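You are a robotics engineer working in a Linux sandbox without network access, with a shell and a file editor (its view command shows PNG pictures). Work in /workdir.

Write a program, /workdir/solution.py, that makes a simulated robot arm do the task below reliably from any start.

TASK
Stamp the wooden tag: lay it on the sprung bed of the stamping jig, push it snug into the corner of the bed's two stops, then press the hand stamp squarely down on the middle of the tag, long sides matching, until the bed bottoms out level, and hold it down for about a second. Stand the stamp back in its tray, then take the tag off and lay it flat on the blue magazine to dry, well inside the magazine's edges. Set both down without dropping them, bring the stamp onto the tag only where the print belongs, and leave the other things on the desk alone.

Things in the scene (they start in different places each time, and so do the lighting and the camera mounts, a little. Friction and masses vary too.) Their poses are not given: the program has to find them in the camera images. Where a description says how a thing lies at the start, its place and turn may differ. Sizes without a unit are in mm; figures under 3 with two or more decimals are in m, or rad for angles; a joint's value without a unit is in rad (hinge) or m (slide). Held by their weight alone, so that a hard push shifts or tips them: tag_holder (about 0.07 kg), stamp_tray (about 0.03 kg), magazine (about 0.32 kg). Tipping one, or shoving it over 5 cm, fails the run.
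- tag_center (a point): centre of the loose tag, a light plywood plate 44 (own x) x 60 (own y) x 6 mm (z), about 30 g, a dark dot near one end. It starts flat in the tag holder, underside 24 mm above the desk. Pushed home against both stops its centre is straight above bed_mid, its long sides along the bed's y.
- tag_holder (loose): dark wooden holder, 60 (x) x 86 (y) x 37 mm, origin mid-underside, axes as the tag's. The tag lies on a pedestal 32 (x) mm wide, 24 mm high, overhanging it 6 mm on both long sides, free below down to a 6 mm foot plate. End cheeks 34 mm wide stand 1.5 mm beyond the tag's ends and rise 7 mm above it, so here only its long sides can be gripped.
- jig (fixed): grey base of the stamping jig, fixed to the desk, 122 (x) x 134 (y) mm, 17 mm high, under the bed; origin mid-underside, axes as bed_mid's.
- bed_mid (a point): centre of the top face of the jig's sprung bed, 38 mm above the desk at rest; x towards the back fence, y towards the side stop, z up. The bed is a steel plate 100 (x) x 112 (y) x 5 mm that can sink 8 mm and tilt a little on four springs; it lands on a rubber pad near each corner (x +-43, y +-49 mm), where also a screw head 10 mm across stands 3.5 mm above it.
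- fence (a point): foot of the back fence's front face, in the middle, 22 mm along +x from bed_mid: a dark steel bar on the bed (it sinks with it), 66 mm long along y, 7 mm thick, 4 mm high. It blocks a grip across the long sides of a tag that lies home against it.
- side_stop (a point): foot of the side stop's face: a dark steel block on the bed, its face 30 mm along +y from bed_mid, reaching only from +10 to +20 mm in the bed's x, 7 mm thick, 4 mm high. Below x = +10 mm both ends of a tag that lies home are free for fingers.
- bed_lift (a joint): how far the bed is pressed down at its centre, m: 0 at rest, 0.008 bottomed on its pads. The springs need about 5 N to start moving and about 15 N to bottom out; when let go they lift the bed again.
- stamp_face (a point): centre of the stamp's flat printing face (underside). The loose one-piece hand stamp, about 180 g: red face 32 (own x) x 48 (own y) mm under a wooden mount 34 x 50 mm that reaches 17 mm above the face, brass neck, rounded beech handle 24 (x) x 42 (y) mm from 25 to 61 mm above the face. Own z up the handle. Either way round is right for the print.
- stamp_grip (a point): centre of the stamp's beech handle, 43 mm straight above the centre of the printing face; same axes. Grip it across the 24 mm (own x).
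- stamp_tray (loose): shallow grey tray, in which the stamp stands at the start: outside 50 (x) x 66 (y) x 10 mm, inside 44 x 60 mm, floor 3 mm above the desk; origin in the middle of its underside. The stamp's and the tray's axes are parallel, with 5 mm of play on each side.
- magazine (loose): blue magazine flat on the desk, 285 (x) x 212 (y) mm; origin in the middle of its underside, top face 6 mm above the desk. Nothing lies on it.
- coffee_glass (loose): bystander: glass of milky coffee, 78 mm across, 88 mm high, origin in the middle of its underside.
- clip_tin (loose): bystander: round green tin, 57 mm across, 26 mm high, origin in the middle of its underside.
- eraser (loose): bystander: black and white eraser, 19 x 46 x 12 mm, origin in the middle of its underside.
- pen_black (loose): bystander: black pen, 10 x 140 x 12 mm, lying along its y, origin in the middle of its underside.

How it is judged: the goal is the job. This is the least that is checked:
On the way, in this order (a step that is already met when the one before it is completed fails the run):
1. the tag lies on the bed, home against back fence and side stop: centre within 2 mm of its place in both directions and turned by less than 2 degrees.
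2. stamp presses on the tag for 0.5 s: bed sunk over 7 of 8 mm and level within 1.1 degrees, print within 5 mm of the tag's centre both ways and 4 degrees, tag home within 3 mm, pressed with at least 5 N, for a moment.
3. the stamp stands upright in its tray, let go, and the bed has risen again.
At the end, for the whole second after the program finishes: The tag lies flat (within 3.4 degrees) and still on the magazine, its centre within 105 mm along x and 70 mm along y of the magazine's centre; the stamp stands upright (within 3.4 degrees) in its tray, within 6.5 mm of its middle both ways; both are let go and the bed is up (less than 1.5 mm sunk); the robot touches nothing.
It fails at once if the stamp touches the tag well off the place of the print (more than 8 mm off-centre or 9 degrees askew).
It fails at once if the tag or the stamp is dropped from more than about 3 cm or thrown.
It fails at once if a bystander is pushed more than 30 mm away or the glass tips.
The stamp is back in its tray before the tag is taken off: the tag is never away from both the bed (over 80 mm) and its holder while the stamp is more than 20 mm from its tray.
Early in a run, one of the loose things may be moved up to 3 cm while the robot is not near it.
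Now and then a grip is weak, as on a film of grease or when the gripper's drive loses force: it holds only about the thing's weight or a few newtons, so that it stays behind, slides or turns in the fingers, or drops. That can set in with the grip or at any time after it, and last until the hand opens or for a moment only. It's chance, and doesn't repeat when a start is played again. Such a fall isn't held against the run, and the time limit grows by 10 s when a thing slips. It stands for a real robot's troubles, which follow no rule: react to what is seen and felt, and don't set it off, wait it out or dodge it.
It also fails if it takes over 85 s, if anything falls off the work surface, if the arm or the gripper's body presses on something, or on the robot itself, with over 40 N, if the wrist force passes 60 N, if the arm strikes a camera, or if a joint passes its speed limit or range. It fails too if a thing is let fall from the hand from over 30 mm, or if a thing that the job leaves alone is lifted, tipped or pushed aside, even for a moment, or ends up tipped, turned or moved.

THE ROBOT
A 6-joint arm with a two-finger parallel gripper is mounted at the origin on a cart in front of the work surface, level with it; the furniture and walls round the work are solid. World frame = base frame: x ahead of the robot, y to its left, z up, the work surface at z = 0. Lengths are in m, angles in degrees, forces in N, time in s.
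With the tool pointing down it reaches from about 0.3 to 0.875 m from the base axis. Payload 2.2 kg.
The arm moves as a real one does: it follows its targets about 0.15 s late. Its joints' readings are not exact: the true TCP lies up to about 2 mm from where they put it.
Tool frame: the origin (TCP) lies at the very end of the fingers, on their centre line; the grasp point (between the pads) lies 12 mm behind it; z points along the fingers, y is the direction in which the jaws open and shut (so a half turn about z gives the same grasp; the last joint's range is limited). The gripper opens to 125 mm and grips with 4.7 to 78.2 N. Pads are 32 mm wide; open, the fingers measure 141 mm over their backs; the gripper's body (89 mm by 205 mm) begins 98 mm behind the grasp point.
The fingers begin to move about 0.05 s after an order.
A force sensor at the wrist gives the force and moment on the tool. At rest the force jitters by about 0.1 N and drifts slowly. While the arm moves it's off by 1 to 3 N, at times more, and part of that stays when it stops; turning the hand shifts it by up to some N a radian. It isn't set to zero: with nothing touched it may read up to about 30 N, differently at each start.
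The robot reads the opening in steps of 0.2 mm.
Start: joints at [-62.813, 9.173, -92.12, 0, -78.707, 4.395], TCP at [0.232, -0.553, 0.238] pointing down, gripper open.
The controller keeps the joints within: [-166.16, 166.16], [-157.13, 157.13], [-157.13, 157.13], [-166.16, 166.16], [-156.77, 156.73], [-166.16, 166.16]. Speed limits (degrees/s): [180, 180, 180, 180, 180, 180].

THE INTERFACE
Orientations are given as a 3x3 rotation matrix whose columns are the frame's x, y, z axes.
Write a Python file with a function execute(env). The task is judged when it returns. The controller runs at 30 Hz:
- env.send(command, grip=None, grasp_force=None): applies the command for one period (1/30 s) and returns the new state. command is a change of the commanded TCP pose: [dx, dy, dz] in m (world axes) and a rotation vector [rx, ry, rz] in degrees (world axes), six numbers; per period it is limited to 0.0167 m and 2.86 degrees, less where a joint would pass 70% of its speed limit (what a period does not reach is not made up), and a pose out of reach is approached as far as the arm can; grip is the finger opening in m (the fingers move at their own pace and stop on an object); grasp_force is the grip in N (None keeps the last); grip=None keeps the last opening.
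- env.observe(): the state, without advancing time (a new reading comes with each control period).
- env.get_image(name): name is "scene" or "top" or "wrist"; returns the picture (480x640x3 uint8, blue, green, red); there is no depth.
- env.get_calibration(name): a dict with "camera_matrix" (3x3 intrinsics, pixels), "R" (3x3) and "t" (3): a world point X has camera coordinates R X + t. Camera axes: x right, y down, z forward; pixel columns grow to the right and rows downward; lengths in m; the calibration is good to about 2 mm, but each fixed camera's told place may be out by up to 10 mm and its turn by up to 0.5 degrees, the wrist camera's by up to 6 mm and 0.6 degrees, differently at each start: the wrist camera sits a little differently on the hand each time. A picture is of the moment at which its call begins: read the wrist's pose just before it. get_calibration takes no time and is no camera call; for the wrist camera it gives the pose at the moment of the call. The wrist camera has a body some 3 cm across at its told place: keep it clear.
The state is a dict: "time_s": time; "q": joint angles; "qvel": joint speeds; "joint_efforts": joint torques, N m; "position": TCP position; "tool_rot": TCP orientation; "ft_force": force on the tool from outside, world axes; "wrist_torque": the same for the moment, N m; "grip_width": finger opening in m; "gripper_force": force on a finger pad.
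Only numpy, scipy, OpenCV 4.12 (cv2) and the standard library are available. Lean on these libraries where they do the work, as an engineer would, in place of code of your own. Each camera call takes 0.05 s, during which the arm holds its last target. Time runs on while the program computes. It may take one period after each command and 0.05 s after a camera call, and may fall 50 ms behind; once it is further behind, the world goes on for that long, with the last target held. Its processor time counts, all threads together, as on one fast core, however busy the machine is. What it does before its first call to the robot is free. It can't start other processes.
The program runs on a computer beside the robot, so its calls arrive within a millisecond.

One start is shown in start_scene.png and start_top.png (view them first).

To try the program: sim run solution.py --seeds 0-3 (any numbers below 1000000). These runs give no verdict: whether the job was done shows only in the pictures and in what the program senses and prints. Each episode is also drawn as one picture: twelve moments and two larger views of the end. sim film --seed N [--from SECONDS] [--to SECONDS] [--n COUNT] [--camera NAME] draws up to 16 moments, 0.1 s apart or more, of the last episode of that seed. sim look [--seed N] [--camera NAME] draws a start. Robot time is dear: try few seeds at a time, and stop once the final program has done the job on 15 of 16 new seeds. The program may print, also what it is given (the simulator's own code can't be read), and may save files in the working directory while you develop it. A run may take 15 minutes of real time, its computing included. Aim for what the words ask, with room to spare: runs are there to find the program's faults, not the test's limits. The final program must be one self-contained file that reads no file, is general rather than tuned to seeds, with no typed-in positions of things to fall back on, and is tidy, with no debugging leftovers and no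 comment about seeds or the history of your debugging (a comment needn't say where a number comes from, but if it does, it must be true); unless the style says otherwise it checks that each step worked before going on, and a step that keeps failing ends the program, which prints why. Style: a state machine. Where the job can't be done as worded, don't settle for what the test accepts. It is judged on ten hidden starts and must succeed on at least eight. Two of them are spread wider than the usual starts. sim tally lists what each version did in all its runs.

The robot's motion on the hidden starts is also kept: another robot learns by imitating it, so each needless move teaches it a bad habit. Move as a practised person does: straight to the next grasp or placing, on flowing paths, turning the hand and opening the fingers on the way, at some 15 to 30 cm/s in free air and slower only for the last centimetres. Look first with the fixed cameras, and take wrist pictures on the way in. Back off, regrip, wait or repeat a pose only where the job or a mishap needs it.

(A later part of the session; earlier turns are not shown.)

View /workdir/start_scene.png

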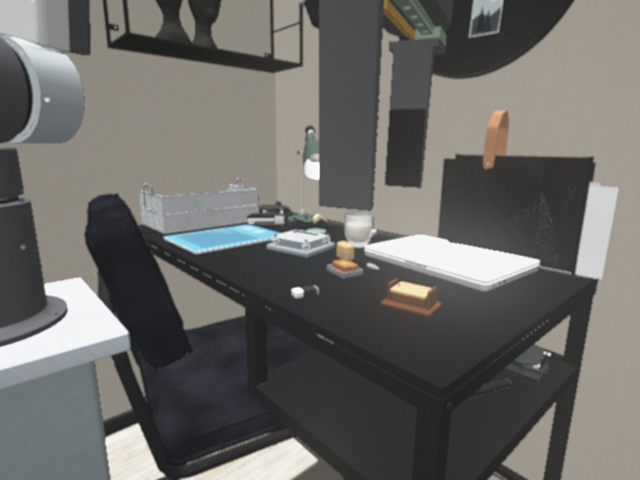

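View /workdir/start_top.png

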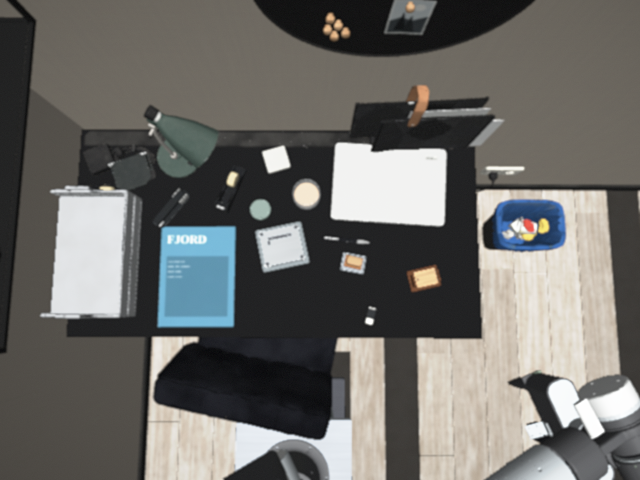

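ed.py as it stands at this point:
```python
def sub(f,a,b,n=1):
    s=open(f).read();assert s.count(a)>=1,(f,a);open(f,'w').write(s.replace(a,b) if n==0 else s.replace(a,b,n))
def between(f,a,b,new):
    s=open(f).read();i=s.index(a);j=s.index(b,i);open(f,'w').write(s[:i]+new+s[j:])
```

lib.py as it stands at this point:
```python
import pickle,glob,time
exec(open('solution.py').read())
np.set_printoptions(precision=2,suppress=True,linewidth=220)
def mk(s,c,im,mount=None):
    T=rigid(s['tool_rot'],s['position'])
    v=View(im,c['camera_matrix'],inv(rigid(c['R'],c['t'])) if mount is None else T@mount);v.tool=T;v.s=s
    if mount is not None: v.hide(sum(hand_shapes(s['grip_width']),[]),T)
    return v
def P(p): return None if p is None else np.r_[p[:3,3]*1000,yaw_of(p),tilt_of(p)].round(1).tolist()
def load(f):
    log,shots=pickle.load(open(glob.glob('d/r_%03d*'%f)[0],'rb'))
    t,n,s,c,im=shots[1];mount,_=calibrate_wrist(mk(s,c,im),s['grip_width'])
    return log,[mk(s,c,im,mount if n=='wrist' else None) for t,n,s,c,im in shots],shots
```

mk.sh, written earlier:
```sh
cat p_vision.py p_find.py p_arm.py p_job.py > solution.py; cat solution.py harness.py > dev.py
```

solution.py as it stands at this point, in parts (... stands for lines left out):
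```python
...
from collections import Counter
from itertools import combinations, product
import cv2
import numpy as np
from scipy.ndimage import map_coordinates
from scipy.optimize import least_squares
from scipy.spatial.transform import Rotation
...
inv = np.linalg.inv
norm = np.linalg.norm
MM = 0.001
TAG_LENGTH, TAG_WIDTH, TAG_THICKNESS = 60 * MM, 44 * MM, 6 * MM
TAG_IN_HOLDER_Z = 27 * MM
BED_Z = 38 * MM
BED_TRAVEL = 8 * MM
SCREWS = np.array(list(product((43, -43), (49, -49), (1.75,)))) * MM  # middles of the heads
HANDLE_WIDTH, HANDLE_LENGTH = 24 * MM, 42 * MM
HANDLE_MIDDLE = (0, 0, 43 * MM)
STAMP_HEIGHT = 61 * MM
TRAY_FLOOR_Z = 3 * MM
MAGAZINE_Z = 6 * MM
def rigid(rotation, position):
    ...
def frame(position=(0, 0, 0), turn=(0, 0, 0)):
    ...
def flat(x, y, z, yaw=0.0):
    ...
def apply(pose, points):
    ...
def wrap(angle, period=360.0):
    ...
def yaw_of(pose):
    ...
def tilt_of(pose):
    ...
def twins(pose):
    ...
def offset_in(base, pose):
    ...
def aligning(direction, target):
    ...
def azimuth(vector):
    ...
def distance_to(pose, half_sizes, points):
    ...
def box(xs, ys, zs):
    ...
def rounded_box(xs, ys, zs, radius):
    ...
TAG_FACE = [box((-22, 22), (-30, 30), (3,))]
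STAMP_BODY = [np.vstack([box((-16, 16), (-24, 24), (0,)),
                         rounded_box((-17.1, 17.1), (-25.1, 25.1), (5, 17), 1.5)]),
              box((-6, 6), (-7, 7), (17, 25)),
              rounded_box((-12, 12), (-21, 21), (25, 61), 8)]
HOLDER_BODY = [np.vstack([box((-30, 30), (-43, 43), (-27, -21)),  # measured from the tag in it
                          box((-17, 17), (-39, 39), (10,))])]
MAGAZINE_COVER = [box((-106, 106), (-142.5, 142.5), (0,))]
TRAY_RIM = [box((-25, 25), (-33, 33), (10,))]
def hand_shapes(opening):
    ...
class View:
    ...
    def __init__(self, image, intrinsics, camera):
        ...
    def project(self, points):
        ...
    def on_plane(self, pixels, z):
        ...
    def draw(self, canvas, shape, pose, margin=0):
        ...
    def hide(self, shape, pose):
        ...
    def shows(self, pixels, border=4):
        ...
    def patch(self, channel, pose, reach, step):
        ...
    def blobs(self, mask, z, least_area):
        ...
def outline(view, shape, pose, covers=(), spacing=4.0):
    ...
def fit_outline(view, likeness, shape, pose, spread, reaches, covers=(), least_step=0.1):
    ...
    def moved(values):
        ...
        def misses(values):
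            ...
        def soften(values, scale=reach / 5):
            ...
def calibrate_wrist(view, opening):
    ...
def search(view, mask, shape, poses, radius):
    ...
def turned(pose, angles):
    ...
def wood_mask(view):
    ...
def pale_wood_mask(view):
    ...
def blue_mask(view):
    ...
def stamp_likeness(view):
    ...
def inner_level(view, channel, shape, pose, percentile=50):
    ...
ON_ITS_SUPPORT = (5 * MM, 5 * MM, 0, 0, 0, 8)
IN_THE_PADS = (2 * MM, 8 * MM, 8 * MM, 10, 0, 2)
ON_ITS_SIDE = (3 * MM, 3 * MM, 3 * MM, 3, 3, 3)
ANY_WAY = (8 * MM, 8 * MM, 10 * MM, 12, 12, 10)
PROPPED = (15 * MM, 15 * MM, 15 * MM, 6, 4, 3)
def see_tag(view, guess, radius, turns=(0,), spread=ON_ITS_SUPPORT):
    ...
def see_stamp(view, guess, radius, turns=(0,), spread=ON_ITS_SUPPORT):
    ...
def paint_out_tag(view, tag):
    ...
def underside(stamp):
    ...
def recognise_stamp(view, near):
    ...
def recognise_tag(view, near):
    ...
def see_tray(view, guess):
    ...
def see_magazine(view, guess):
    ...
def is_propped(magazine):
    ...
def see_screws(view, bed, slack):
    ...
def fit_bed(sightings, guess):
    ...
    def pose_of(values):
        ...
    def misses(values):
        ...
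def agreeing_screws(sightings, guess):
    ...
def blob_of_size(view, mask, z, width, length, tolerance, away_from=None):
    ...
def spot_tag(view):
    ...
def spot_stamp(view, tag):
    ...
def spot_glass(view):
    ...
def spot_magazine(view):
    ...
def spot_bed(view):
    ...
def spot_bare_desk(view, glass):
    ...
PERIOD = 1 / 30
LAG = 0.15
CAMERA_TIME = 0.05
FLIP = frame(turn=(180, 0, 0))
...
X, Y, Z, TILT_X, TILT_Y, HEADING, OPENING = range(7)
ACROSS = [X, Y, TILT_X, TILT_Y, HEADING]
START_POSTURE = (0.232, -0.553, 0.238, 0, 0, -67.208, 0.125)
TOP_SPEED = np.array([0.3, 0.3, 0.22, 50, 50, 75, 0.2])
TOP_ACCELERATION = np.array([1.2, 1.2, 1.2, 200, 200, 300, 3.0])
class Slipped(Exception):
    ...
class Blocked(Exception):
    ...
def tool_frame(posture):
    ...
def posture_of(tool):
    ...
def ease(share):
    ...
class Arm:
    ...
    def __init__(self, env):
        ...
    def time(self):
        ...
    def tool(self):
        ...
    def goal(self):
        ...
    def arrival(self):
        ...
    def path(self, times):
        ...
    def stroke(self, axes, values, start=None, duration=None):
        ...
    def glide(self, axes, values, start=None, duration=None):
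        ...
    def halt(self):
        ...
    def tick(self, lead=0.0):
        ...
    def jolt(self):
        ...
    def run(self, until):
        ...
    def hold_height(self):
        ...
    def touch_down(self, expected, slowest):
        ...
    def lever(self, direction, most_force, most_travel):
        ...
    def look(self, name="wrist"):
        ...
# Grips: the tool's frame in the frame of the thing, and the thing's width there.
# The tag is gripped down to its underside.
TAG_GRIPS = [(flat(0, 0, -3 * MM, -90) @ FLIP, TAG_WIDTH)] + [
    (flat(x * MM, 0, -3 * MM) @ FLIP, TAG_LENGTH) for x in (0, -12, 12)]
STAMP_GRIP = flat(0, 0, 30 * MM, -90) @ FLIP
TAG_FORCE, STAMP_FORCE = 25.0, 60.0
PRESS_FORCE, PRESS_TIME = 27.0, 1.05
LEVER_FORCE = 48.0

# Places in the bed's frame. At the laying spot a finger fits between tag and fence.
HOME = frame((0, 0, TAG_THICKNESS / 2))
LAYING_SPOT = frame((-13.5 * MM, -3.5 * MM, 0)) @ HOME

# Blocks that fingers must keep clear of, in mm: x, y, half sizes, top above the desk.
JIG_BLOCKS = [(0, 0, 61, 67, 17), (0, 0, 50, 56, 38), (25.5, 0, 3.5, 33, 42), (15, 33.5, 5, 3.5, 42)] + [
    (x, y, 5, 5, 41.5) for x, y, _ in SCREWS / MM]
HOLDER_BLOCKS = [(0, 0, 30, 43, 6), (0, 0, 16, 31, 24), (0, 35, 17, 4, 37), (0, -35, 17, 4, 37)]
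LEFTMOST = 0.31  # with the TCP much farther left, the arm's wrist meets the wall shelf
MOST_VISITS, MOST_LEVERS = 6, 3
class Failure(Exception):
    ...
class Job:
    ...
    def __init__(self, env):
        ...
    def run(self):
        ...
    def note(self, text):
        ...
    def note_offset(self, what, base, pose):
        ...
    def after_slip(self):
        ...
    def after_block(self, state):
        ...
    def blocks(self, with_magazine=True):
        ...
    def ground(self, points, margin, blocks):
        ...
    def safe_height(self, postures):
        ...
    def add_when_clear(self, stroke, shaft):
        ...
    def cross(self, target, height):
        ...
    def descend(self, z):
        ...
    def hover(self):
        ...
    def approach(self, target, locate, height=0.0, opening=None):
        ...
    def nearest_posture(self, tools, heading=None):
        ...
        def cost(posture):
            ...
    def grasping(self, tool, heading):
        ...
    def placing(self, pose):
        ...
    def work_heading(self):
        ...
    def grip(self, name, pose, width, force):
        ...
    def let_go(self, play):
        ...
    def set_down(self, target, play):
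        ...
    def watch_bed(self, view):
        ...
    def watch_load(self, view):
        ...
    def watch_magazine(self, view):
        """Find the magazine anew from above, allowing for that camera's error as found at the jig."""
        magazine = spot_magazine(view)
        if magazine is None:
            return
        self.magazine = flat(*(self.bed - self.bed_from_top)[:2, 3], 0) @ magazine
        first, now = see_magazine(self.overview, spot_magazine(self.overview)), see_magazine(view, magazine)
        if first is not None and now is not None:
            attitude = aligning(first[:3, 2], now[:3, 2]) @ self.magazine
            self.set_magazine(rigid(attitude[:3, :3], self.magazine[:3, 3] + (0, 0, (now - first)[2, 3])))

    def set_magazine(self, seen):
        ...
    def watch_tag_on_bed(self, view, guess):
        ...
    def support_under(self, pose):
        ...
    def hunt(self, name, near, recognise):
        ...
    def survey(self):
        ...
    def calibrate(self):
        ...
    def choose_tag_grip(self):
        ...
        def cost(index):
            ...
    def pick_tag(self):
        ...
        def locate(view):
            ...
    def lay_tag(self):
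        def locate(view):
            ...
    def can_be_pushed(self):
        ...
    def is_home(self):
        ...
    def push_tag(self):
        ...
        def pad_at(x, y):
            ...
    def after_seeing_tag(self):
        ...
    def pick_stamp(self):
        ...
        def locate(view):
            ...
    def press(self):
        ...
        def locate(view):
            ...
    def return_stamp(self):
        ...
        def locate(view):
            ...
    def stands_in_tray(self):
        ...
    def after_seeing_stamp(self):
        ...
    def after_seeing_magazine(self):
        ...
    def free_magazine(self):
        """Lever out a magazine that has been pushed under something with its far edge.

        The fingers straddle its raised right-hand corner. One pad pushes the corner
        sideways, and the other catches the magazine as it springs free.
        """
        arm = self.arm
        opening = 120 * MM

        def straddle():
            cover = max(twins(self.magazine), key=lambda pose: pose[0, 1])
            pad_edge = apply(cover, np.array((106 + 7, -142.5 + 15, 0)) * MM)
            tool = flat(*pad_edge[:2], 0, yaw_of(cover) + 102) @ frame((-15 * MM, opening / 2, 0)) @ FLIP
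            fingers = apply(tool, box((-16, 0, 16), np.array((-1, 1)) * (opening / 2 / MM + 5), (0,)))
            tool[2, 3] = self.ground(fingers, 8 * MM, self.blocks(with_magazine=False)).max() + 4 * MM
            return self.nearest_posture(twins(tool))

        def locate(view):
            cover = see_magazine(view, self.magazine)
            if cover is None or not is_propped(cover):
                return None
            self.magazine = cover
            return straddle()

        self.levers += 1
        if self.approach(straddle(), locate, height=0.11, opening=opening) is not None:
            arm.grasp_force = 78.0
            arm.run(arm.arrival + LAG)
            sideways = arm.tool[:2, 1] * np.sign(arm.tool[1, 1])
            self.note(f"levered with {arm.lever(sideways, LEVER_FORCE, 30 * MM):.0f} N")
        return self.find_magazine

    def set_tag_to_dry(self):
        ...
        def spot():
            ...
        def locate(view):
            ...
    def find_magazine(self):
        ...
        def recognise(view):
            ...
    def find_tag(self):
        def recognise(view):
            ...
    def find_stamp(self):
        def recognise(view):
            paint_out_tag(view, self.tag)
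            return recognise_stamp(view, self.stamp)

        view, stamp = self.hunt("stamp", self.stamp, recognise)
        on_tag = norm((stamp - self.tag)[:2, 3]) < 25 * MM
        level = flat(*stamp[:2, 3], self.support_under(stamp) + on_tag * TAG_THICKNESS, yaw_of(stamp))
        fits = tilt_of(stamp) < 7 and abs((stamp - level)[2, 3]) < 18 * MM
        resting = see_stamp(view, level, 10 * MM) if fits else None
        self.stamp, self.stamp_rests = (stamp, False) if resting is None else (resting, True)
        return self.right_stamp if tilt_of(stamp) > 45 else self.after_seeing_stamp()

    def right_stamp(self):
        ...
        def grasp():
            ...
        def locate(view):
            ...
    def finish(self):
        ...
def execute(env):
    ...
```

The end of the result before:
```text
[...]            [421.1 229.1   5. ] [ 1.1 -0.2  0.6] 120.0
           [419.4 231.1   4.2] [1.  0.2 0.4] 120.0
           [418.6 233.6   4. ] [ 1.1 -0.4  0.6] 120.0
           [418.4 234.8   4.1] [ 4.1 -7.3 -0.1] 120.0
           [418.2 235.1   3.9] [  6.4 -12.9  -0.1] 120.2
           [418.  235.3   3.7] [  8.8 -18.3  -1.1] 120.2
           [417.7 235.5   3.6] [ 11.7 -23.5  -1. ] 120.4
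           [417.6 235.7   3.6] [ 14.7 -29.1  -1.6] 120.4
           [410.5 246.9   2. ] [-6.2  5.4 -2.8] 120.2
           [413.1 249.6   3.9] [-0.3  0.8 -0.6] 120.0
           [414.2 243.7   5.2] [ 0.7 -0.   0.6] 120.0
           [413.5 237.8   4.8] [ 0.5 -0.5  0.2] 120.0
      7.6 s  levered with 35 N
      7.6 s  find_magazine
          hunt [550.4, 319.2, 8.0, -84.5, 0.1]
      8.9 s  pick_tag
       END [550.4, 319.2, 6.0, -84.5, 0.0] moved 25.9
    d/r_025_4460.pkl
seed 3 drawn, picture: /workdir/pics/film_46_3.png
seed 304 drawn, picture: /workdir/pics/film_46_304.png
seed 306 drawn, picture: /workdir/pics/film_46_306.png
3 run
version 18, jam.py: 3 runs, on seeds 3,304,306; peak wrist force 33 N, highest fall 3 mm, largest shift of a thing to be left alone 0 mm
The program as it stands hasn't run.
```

```bash
cd /workdir && python3 - <<'E'
from ed import *
J='p_job.py'
sub(J,'with_magazine=False)).max() + 4 * MM','with_magazine=False)).max() + 5 * MM')
sub(J,'''        return self.right_stamp if tilt_of''','''        if self.stands_in_tray():
            self.watch_magazine(self.arm.look("top"))
        return self.right_stamp if tilt_of''')
sub(J,'''        """Find the magazine anew from above, allowing for that camera's error as found at the jig."""''','''        """Find the magazine anew from above.

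        That camera's error in place is known from the jig, and its errors in
        height and tilt from the first picture, in which the magazine lay flat.
        """''')
sub(J,'''            arm.grasp_force = 78.0
''','''            arm.grasp_force = STIFF_FINGERS
''')
sub(J,'LEVER_FORCE = 48.0','LEVER_FORCE, STIFF_FINGERS = 48.0, 78.0')
sub(J,'''            cover = max(twins(self.magazine), key=lambda pose: pose[0, 1])
            pad_edge''','''            cover = max(twins(self.magazine), key=lambda pose: pose[0, 1])  # its y away from the robot
            pad_edge''')
E
sh mk.sh; awk 'length>120' solution.py; sed -n '/def after_seeing_magazine/,/def find_tag/p' solution.py; md5sum solution.py; sim run solution.py --seeds 400-403 | grep -vE "s  (survey|calibrate)$"
```

```text
    def after_seeing_magazine(self):
        """The next state for a stamped tag that is still to be taken off."""
        if is_propped(self.magazine):
            self.note(f"the magazine is wedged, {tilt_of(self.magazine):.0f} degrees from flat")
            if self.levers < MOST_LEVERS:
                return self.free_magazine
        return self.pick_tag

    def free_magazine(self):
        """Lever out a magazine that has been pushed under something with its far edge.

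        The fingers straddle its raised right-hand corner. One pad pushes the corner
        sideways, and the other catches the magazine as it springs free.
        """
        arm = self.arm
        opening = 120 * MM

        def straddle():
            cover = max(twins(self.magazine), key=lambda pose: pose[0, 1])  # its y away from the robot
            pad_edge = apply(cover, np.array((106 + 7, -142.5 + 15, 0)) * MM)
            tool = flat(*pad_edge[:2], 0, yaw_of(cover) + 102) @ frame((-15 * MM, opening / 2, 0)) @ FLIP
            fingers = apply(tool, box((-16, 0, 16), np.array((-1, 1)) * (opening / 2 / MM + 5), (0,)))
            tool[2, 3] = self.ground(fingers, 8 * MM, self.blocks(with_magazine=False)).max() + 5 * MM
            return self.nearest_posture(twins(tool))

        def locate(view):
            cover = see_magazine(view, self.magazine)
            if cover is None or not is_propped(cover):
                return None
            self.magazine = cover
            return straddle()

        self.levers += 1
        if self.approach(straddle(), locate, height=0.11, opening=opening) is not None:
            arm.grasp_force = STIFF_FINGERS
            arm.run(arm.arrival + LAG)
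            sideways = arm.tool[:2, 1] * np.sign(arm.tool[1, 1])
            self.note(f"levered with {arm.lever(sideways, LEVER_FORCE, 30 * MM):.0f} N")
        return self.find_magazine

    def set_tag_to_dry(self):
        """Lay the tag near the magazine's middle, a little to the right of it."""
        arm = self.arm

        def spot():
            aside = np.clip(self.magazine[1, 3] - LEFTMOST, 15 * MM, 40 * MM)
            level = flat(0, -aside, TAG_THICKNESS / 2, yaw_of(self.tag))
            return self.magazine @ flat(0, 0, 0, -yaw_of(self.magazine)) @ level

        def locate(view):
            self.watch_load(view)
            view.hide(TAG_FACE, view.tool @ self.held)
            cover = see_magazine(view, self.magazine)
            if cover is not None and (is_propped(cover) or is_propped(self.magazine)):
                self.set_magazine(cover)
                self.doubt = max(self.doubt, 4 * MM)
            return self.placing(spot())

        self.set_down(self.approach(self.placing(spot()), locate), play=14 * MM)
        arm.run(arm.glide([Z], self.magazine[2, 3] + 64 * MM) - 0.1)
        tag = see_tag(arm.look(), spot(), 20 * MM)
        self.tag, self.tag_rests = spot() if tag is None else tag, not is_propped(self.magazine)
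        return self.find_tag if tag is None else self.after_seeing_tag()

    def find_magazine(self):
        level = flat(*self.magazine[:2, 3], MAGAZINE_Z, yaw_of(self.magazine))

        def recognise(view):
            guesses = [self.magazine, *turned(level, (-10, -5, 0, 5))]
            return see_magazine(view, search(view, blue_mask(view), MAGAZINE_COVER, guesses, 50 * MM)[0])

        self.set_magazine(self.hunt("magazine", self.magazine, recognise)[1])
        return self.after_seeing_magazine()

    def find_tag(self):
38c0a89738d803b45b31ca3dac31e1e2  solution.py
seed 400: ran (26.94 s, 0.11 s of it while the program computed)
  peaks (forces smoothed over 0.04 s; joint_speed as a share of its limit): {'wrist_N': 25.96, 'joint_speed': 0.27}
  printed:
      0.1 s  pick_tag
      3.3 s  lay_tag
      5.8 s  push_tag
      7.7 s  tag from its home: +0.1 mm, -0.6 mm, -0.2 degrees
      7.7 s  pick_stamp
     10.7 s  press
     15.5 s  pressed 7.9 mm down with 28 N
     15.8 s  return_stamp
     19.6 s  stamp from the tray's middle: +2.1 mm, +0.4 mm, +0.2 degrees
     19.6 s  pick_tag
     22.6 s  set_tag_to_dry
     25.5 s  finish
     25.5 s  tag from the magazine's middle: +17.5 mm, -0.0 mm, +71.0 degrees
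seed 401: ran (27.93 s, 0.28 s of it while the program computed)
  peaks (forces smoothed over 0.04 s; joint_speed as a share of its limit): {'wrist_N': 27.38, 'joint_speed': 0.4}
  printed:
      0.1 s  pick_tag
      2.5 s  lay_tag
      2.8 s  the tag has slipped out of the fingers
      2.8 s  find_tag
      3.8 s  pick_tag
      4.9 s  lay_tag
      7.6 s  push_tag
      9.4 s  tag from its home: -0.1 mm, -0.1 mm, -0.5 degrees
      9.4 s  pick_stamp
     11.0 s  press
     11.5 s  the stamp has slipped out of the fingers
     11.5 s  find_stamp
     12.8 s  stamp from the tray's middle: +0.2 mm, -1.7 mm, +0.9 degrees
     12.8 s  pick_stamp
     13.9 s  press
     17.3 s  pressed 7.8 mm down with 29 N
     17.6 s  return_stamp
     20.1 s  stamp from the tray's middle: -1.9 mm, -0.2 mm, +0.1 degrees
     20.1 s  pick_tag
     22.9 s  set_tag_to_dry
     26.5 s  finish
     26.5 s  tag from the magazine's middle: +15.7 mm, +0.8 mm, +82.4 degrees
seed 402: ran (28.43 s, 0.12 s of it while the program computed)
  peaks (forces smoothed over 0.04 s; joint_speed as a share of its limit): {'wrist_N': 26.29, 'joint_speed': 0.34}
  printed:
      0.1 s  pick_tag
      3.1 s  lay_tag
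      6.3 s  push_tag
      8.1 s  tag from its home: -0.0 mm, -0.3 mm, -0.1 degrees
      8.1 s  pick_stamp
     11.2 s  press
     16.2 s  the stamp has slid in the fingers
     16.2 s  pressed 7.9 mm down with 28 N
     16.5 s  return_stamp
     20.7 s  stamp from the tray's middle: +1.0 mm, -0.7 mm, +0.2 degrees
     20.7 s  pick_tag
     23.8 s  set_tag_to_dry
     27.0 s  finish
     27.0 s  tag from the magazine's middle: +20.4 mm, -0.8 mm, +76.7 degrees
seed 403: ran (24.08 s, 0.1 s of it while the program computed)
  peaks (forces smoothed over 0.04 s; joint_speed as a share of its limit): {'wrist_N': 26.18, 'joint_speed': 0.34}
  printed:
      0.1 s  pick_tag
      2.4 s  lay_tag
      6.2 s  push_tag
      8.1 s  tag from its home: +0.1 mm, -0.3 mm, -0.2 degrees
      8.1 s  pick_stamp
     10.1 s  press
     13.8 s  pressed 7.8 mm down with 28 N
     14.1 s  return_stamp
     16.9 s  stamp from the tray's middle: +1.6 mm, +1.0 mm, -0.2 degrees
     16.9 s  pick_tag
     19.7 s  set_tag_to_dry
     22.6 s  finish
     22.6 s  tag from the magazine's middle: +26.4 mm, +1.1 mm, -79.0 degrees
seed 400 drawn, picture: /workdir/pics/film_50_400.png
seed 401 drawn, picture: /workdir/pics/film_50_401.png
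seed 402 drawn, picture: /workdir/pics/film_50_402.png
seed 403 drawn, picture: /workdir/pics/film_50_403.png
4 run
```

```bash
cd /workdir && sim run solution.py --seeds 404-407 | grep -vE "s  (survey|calibrate)$"
```

```text
seed 404: ran (31.47 s, 0.1 s of it while the program computed)
  peaks (forces smoothed over 0.04 s; joint_speed as a share of its limit): {'wrist_N': 26.84, 'joint_speed': 0.23}
  printed:
      0.1 s  pick_tag
      3.7 s  lay_tag
      6.0 s  push_tag
      7.9 s  tag from its home: +0.1 mm, -0.4 mm, -0.1 degrees
      7.9 s  pick_stamp
     10.9 s  press
     15.7 s  pressed 7.9 mm down with 27 N
     16.0 s  return_stamp
     19.8 s  stamp from the tray's middle: +1.8 mm, -0.0 mm, +0.3 degrees
     19.8 s  the magazine is wedged, 5 degrees from flat
     19.8 s  free_magazine
     23.7 s  find_magazine
     24.8 s  pick_tag
     26.9 s  set_tag_to_dry
     30.0 s  finish
     30.0 s  tag from the magazine's middle: +42.0 mm, -0.4 mm, +89.2 degrees
seed 405: ran (23.92 s, 0.07 s of it while the program computed)
  peaks (forces smoothed over 0.04 s; joint_speed as a share of its limit): {'wrist_N': 26.23, 'joint_speed': 0.32}
  printed:
      0.1 s  pick_tag
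      2.6 s  lay_tag
      6.0 s  push_tag
      7.9 s  tag from its home: -0.1 mm, -0.1 mm, -0.0 degrees
      7.9 s  pick_stamp
     10.0 s  press
     13.7 s  pressed 7.9 mm down with 28 N
     14.0 s  return_stamp
     16.8 s  stamp from the tray's middle: +1.7 mm, -1.6 mm, -0.1 degrees
     16.8 s  pick_tag
     19.5 s  set_tag_to_dry
     22.4 s  finish
     22.4 s  tag from the magazine's middle: +17.1 mm, +0.1 mm, -80.5 degrees
seed 406: ran (23.58 s, 0.12 s of it while the program computed)
  peaks (forces smoothed over 0.04 s; joint_speed as a share of its limit): {'wrist_N': 26.49, 'joint_speed': 0.33}
  printed:
      0.1 s  pick_tag
      3.0 s  lay_tag
      6.1 s  push_tag
      8.0 s  tag from its home: +0.0 mm, -0.1 mm, -0.1 degrees
      8.0 s  pick_stamp
     10.0 s  press
     13.6 s  pressed 7.9 mm down with 28 N
     13.9 s  return_stamp
     16.5 s  stamp from the tray's middle: +1.4 mm, -1.1 mm, -0.3 degrees
     16.5 s  pick_tag
     19.2 s  set_tag_to_dry
     22.1 s  finish
     22.1 s  tag from the magazine's middle: +29.5 mm, +0.1 mm, -82.6 degrees
seed 407: ran (25.19 s, 0.11 s of it while the program computed)
  peaks (forces smoothed over 0.04 s; joint_speed as a share of its limit): {'wrist_N': 26.16, 'joint_speed': 0.36}
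  printed:
      0.1 s  pick_tag
      2.2 s  lay_tag
      6.1 s  push_tag
      7.9 s  tag from its home: +0.1 mm, -0.2 mm, -0.1 degrees
      7.9 s  pick_stamp
     10.4 s  press
     14.7 s  pressed 7.8 mm down with 28 N
     14.9 s  return_stamp
     18.3 s  stamp from the tray's middle: +1.5 mm, -0.7 mm, +0.2 degrees
     18.3 s  pick_tag
     20.9 s  set_tag_to_dry
     23.7 s  finish
     23.7 s  tag from the magazine's middle: +17.1 mm, +0.6 mm, -86.5 degrees
seed 404 drawn, picture: /workdir/pics/film_54_404.png
seed 405 drawn, picture: /workdir/pics/film_54_405.png
seed 406 drawn, picture: /workdir/pics/film_54_406.png
seed 407 drawn, picture: /workdir/pics/film_54_407.png
4 run
```

View /workdir/pics/film_54_404.png

```bash
cd /workdir && sim film --seed 404 --from 0.1 --to 19.4 --n 2 --camera top; ls -t pics | head -1
```

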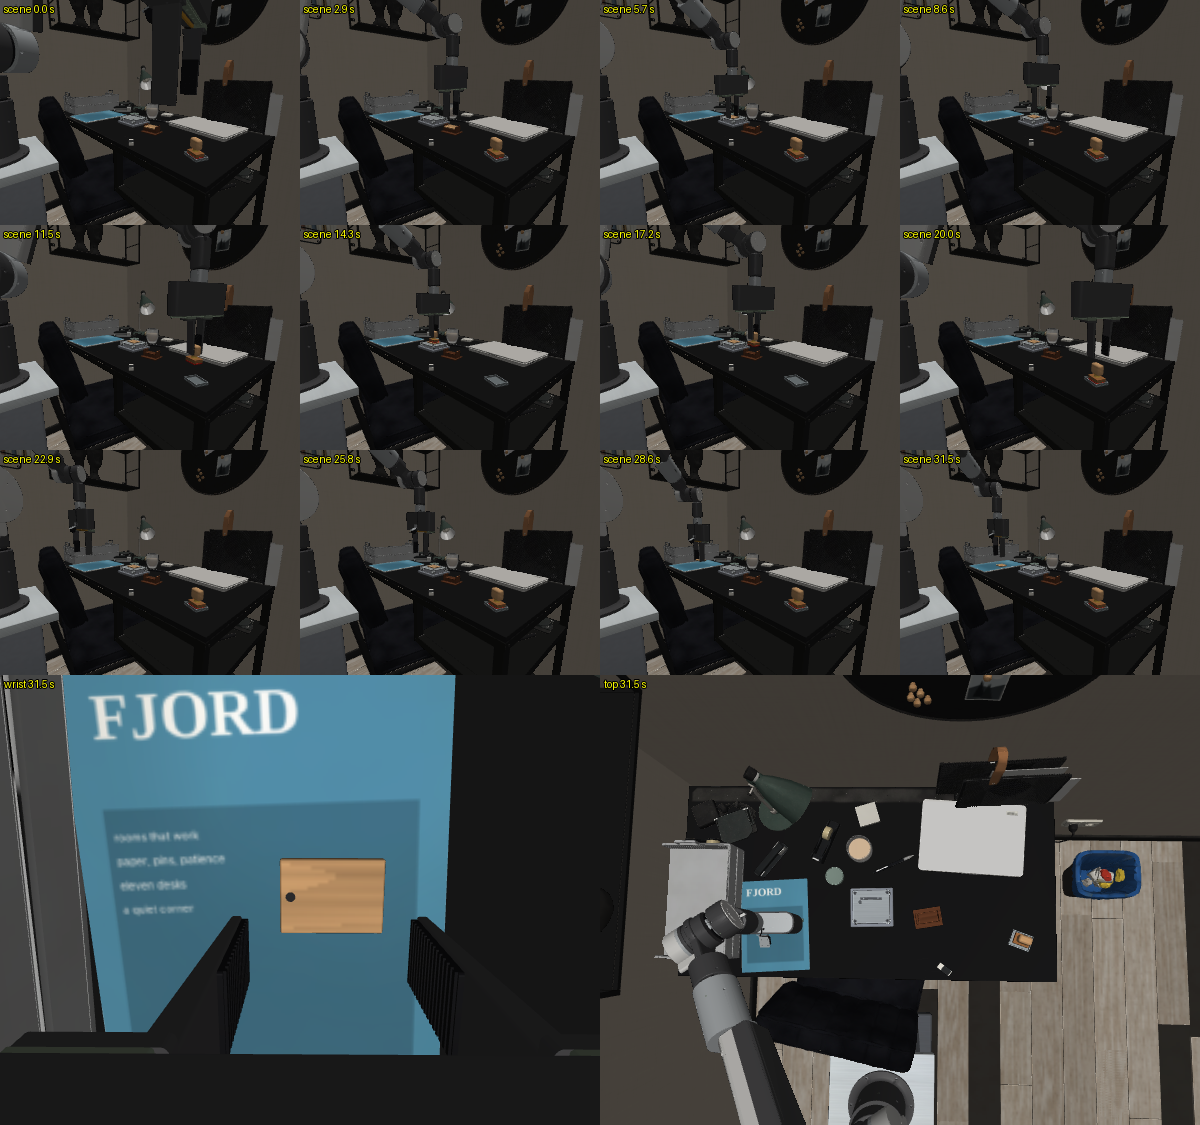

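```text
picture: /workdir/pics/part_13_404.png
part_13_404.png
```

```bash
cd /workdir && cat > quick2.py <<'E'
def _pick(j):
    a=j.arm
    a.glide([Z],.12);a.run(a.glide(ACROSS,[.5,-.25,0,0,-60],duration=2.6));j.watch_magazine(a.look('top'));print('   top',P(j.magazine),j.magazine[:2,2]*57)
    v=a.look('scene');m=j.magazine
    print([search(v,blue_mask(v),MAGAZINE_COVER,[p],25*MM)[1] for p in (flat(*m[:2,3],MAGAZINE_Z,yaw_of(m)),m)])
_pick.__name__='pick_tag';Job.pick_tag=_pick
E
cat dev.py quick2.py > jam.py; sim run jam.py --seeds 404,304,306 | grep -vE "s  (survey|calibrate)$|magazine \["
cat > t23.py <<'E'
from lib import *
o=[]
for f in (26,27,28):
    log,V,shots=load(f);v=V[-1];im=shots[-1][4].copy();m=spot_magazine(V[-2])
    q=im.copy();q[blue_mask(v)]=(0,0,255);cv2.polylines(q,[cv2.convexHull(np.int32(v.project(apply(m,MAGAZINE_COVER[0]))))],True,(0,255,0))
    o.append(cv2.resize(np.vstack([im[200:290,130:290],q[200:290,130:290]]),None,fx=3,fy=3,interpolation=0))
cv2.imwrite('m.png',np.hstack(o))
E
python3 t23.py
```

View /workdir/m.png

```text
seed 404: ran (4.15 s, 0.05 s of it while the program computed)
  peaks (forces smoothed over 0.04 s; joint_speed as a share of its limit): {'wrist_N': 1.79, 'joint_speed': 0.14}
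  printed:
      0.1 s  pick_tag
       top [531.5, 351.1, 11.8, -86.9, 5.0] [3.5423664  3.51901637]
    [np.float32(0.8601298), np.float32(0.5227656)]
    d/r_028_4752.pkl
seed 304: ran (4.15 s, 0.05 s of it while the program computed)
  peaks (forces smoothed over 0.04 s; joint_speed as a share of its limit): {'wrist_N': 1.79, 'joint_speed': 0.14}
  printed:
      0.1 s  pick_tag
       top [565.0, 304.1, 16.9, 87.8, 5.6] [3.8151192  4.00666033]
    [np.float32(0.6842889), np.float32(0.8611825)]
    d/r_026_4753.pkl
seed 306: ran (4.15 s, 0.05 s of it while the program computed)
  peaks (forces smoothed over 0.04 s; joint_speed as a share of its limit): {'wrist_N': 1.79, 'joint_speed': 0.14}
  printed:
      0.1 s  pick_tag
       top [571.3, 305.8, 19.6, -84.1, 5.7] [5.41087682 1.72474904]
    [np.float32(0.6885475), np.float32(0.88734835)]
    d/r_027_4755.pkl
seed 304 drawn, picture: /workdir/pics/film_57_304.png
seed 306 drawn, picture: /workdir/pics/film_57_306.png
seed 404 drawn, picture: /workdir/pics/film_57_404.png
3 run
```

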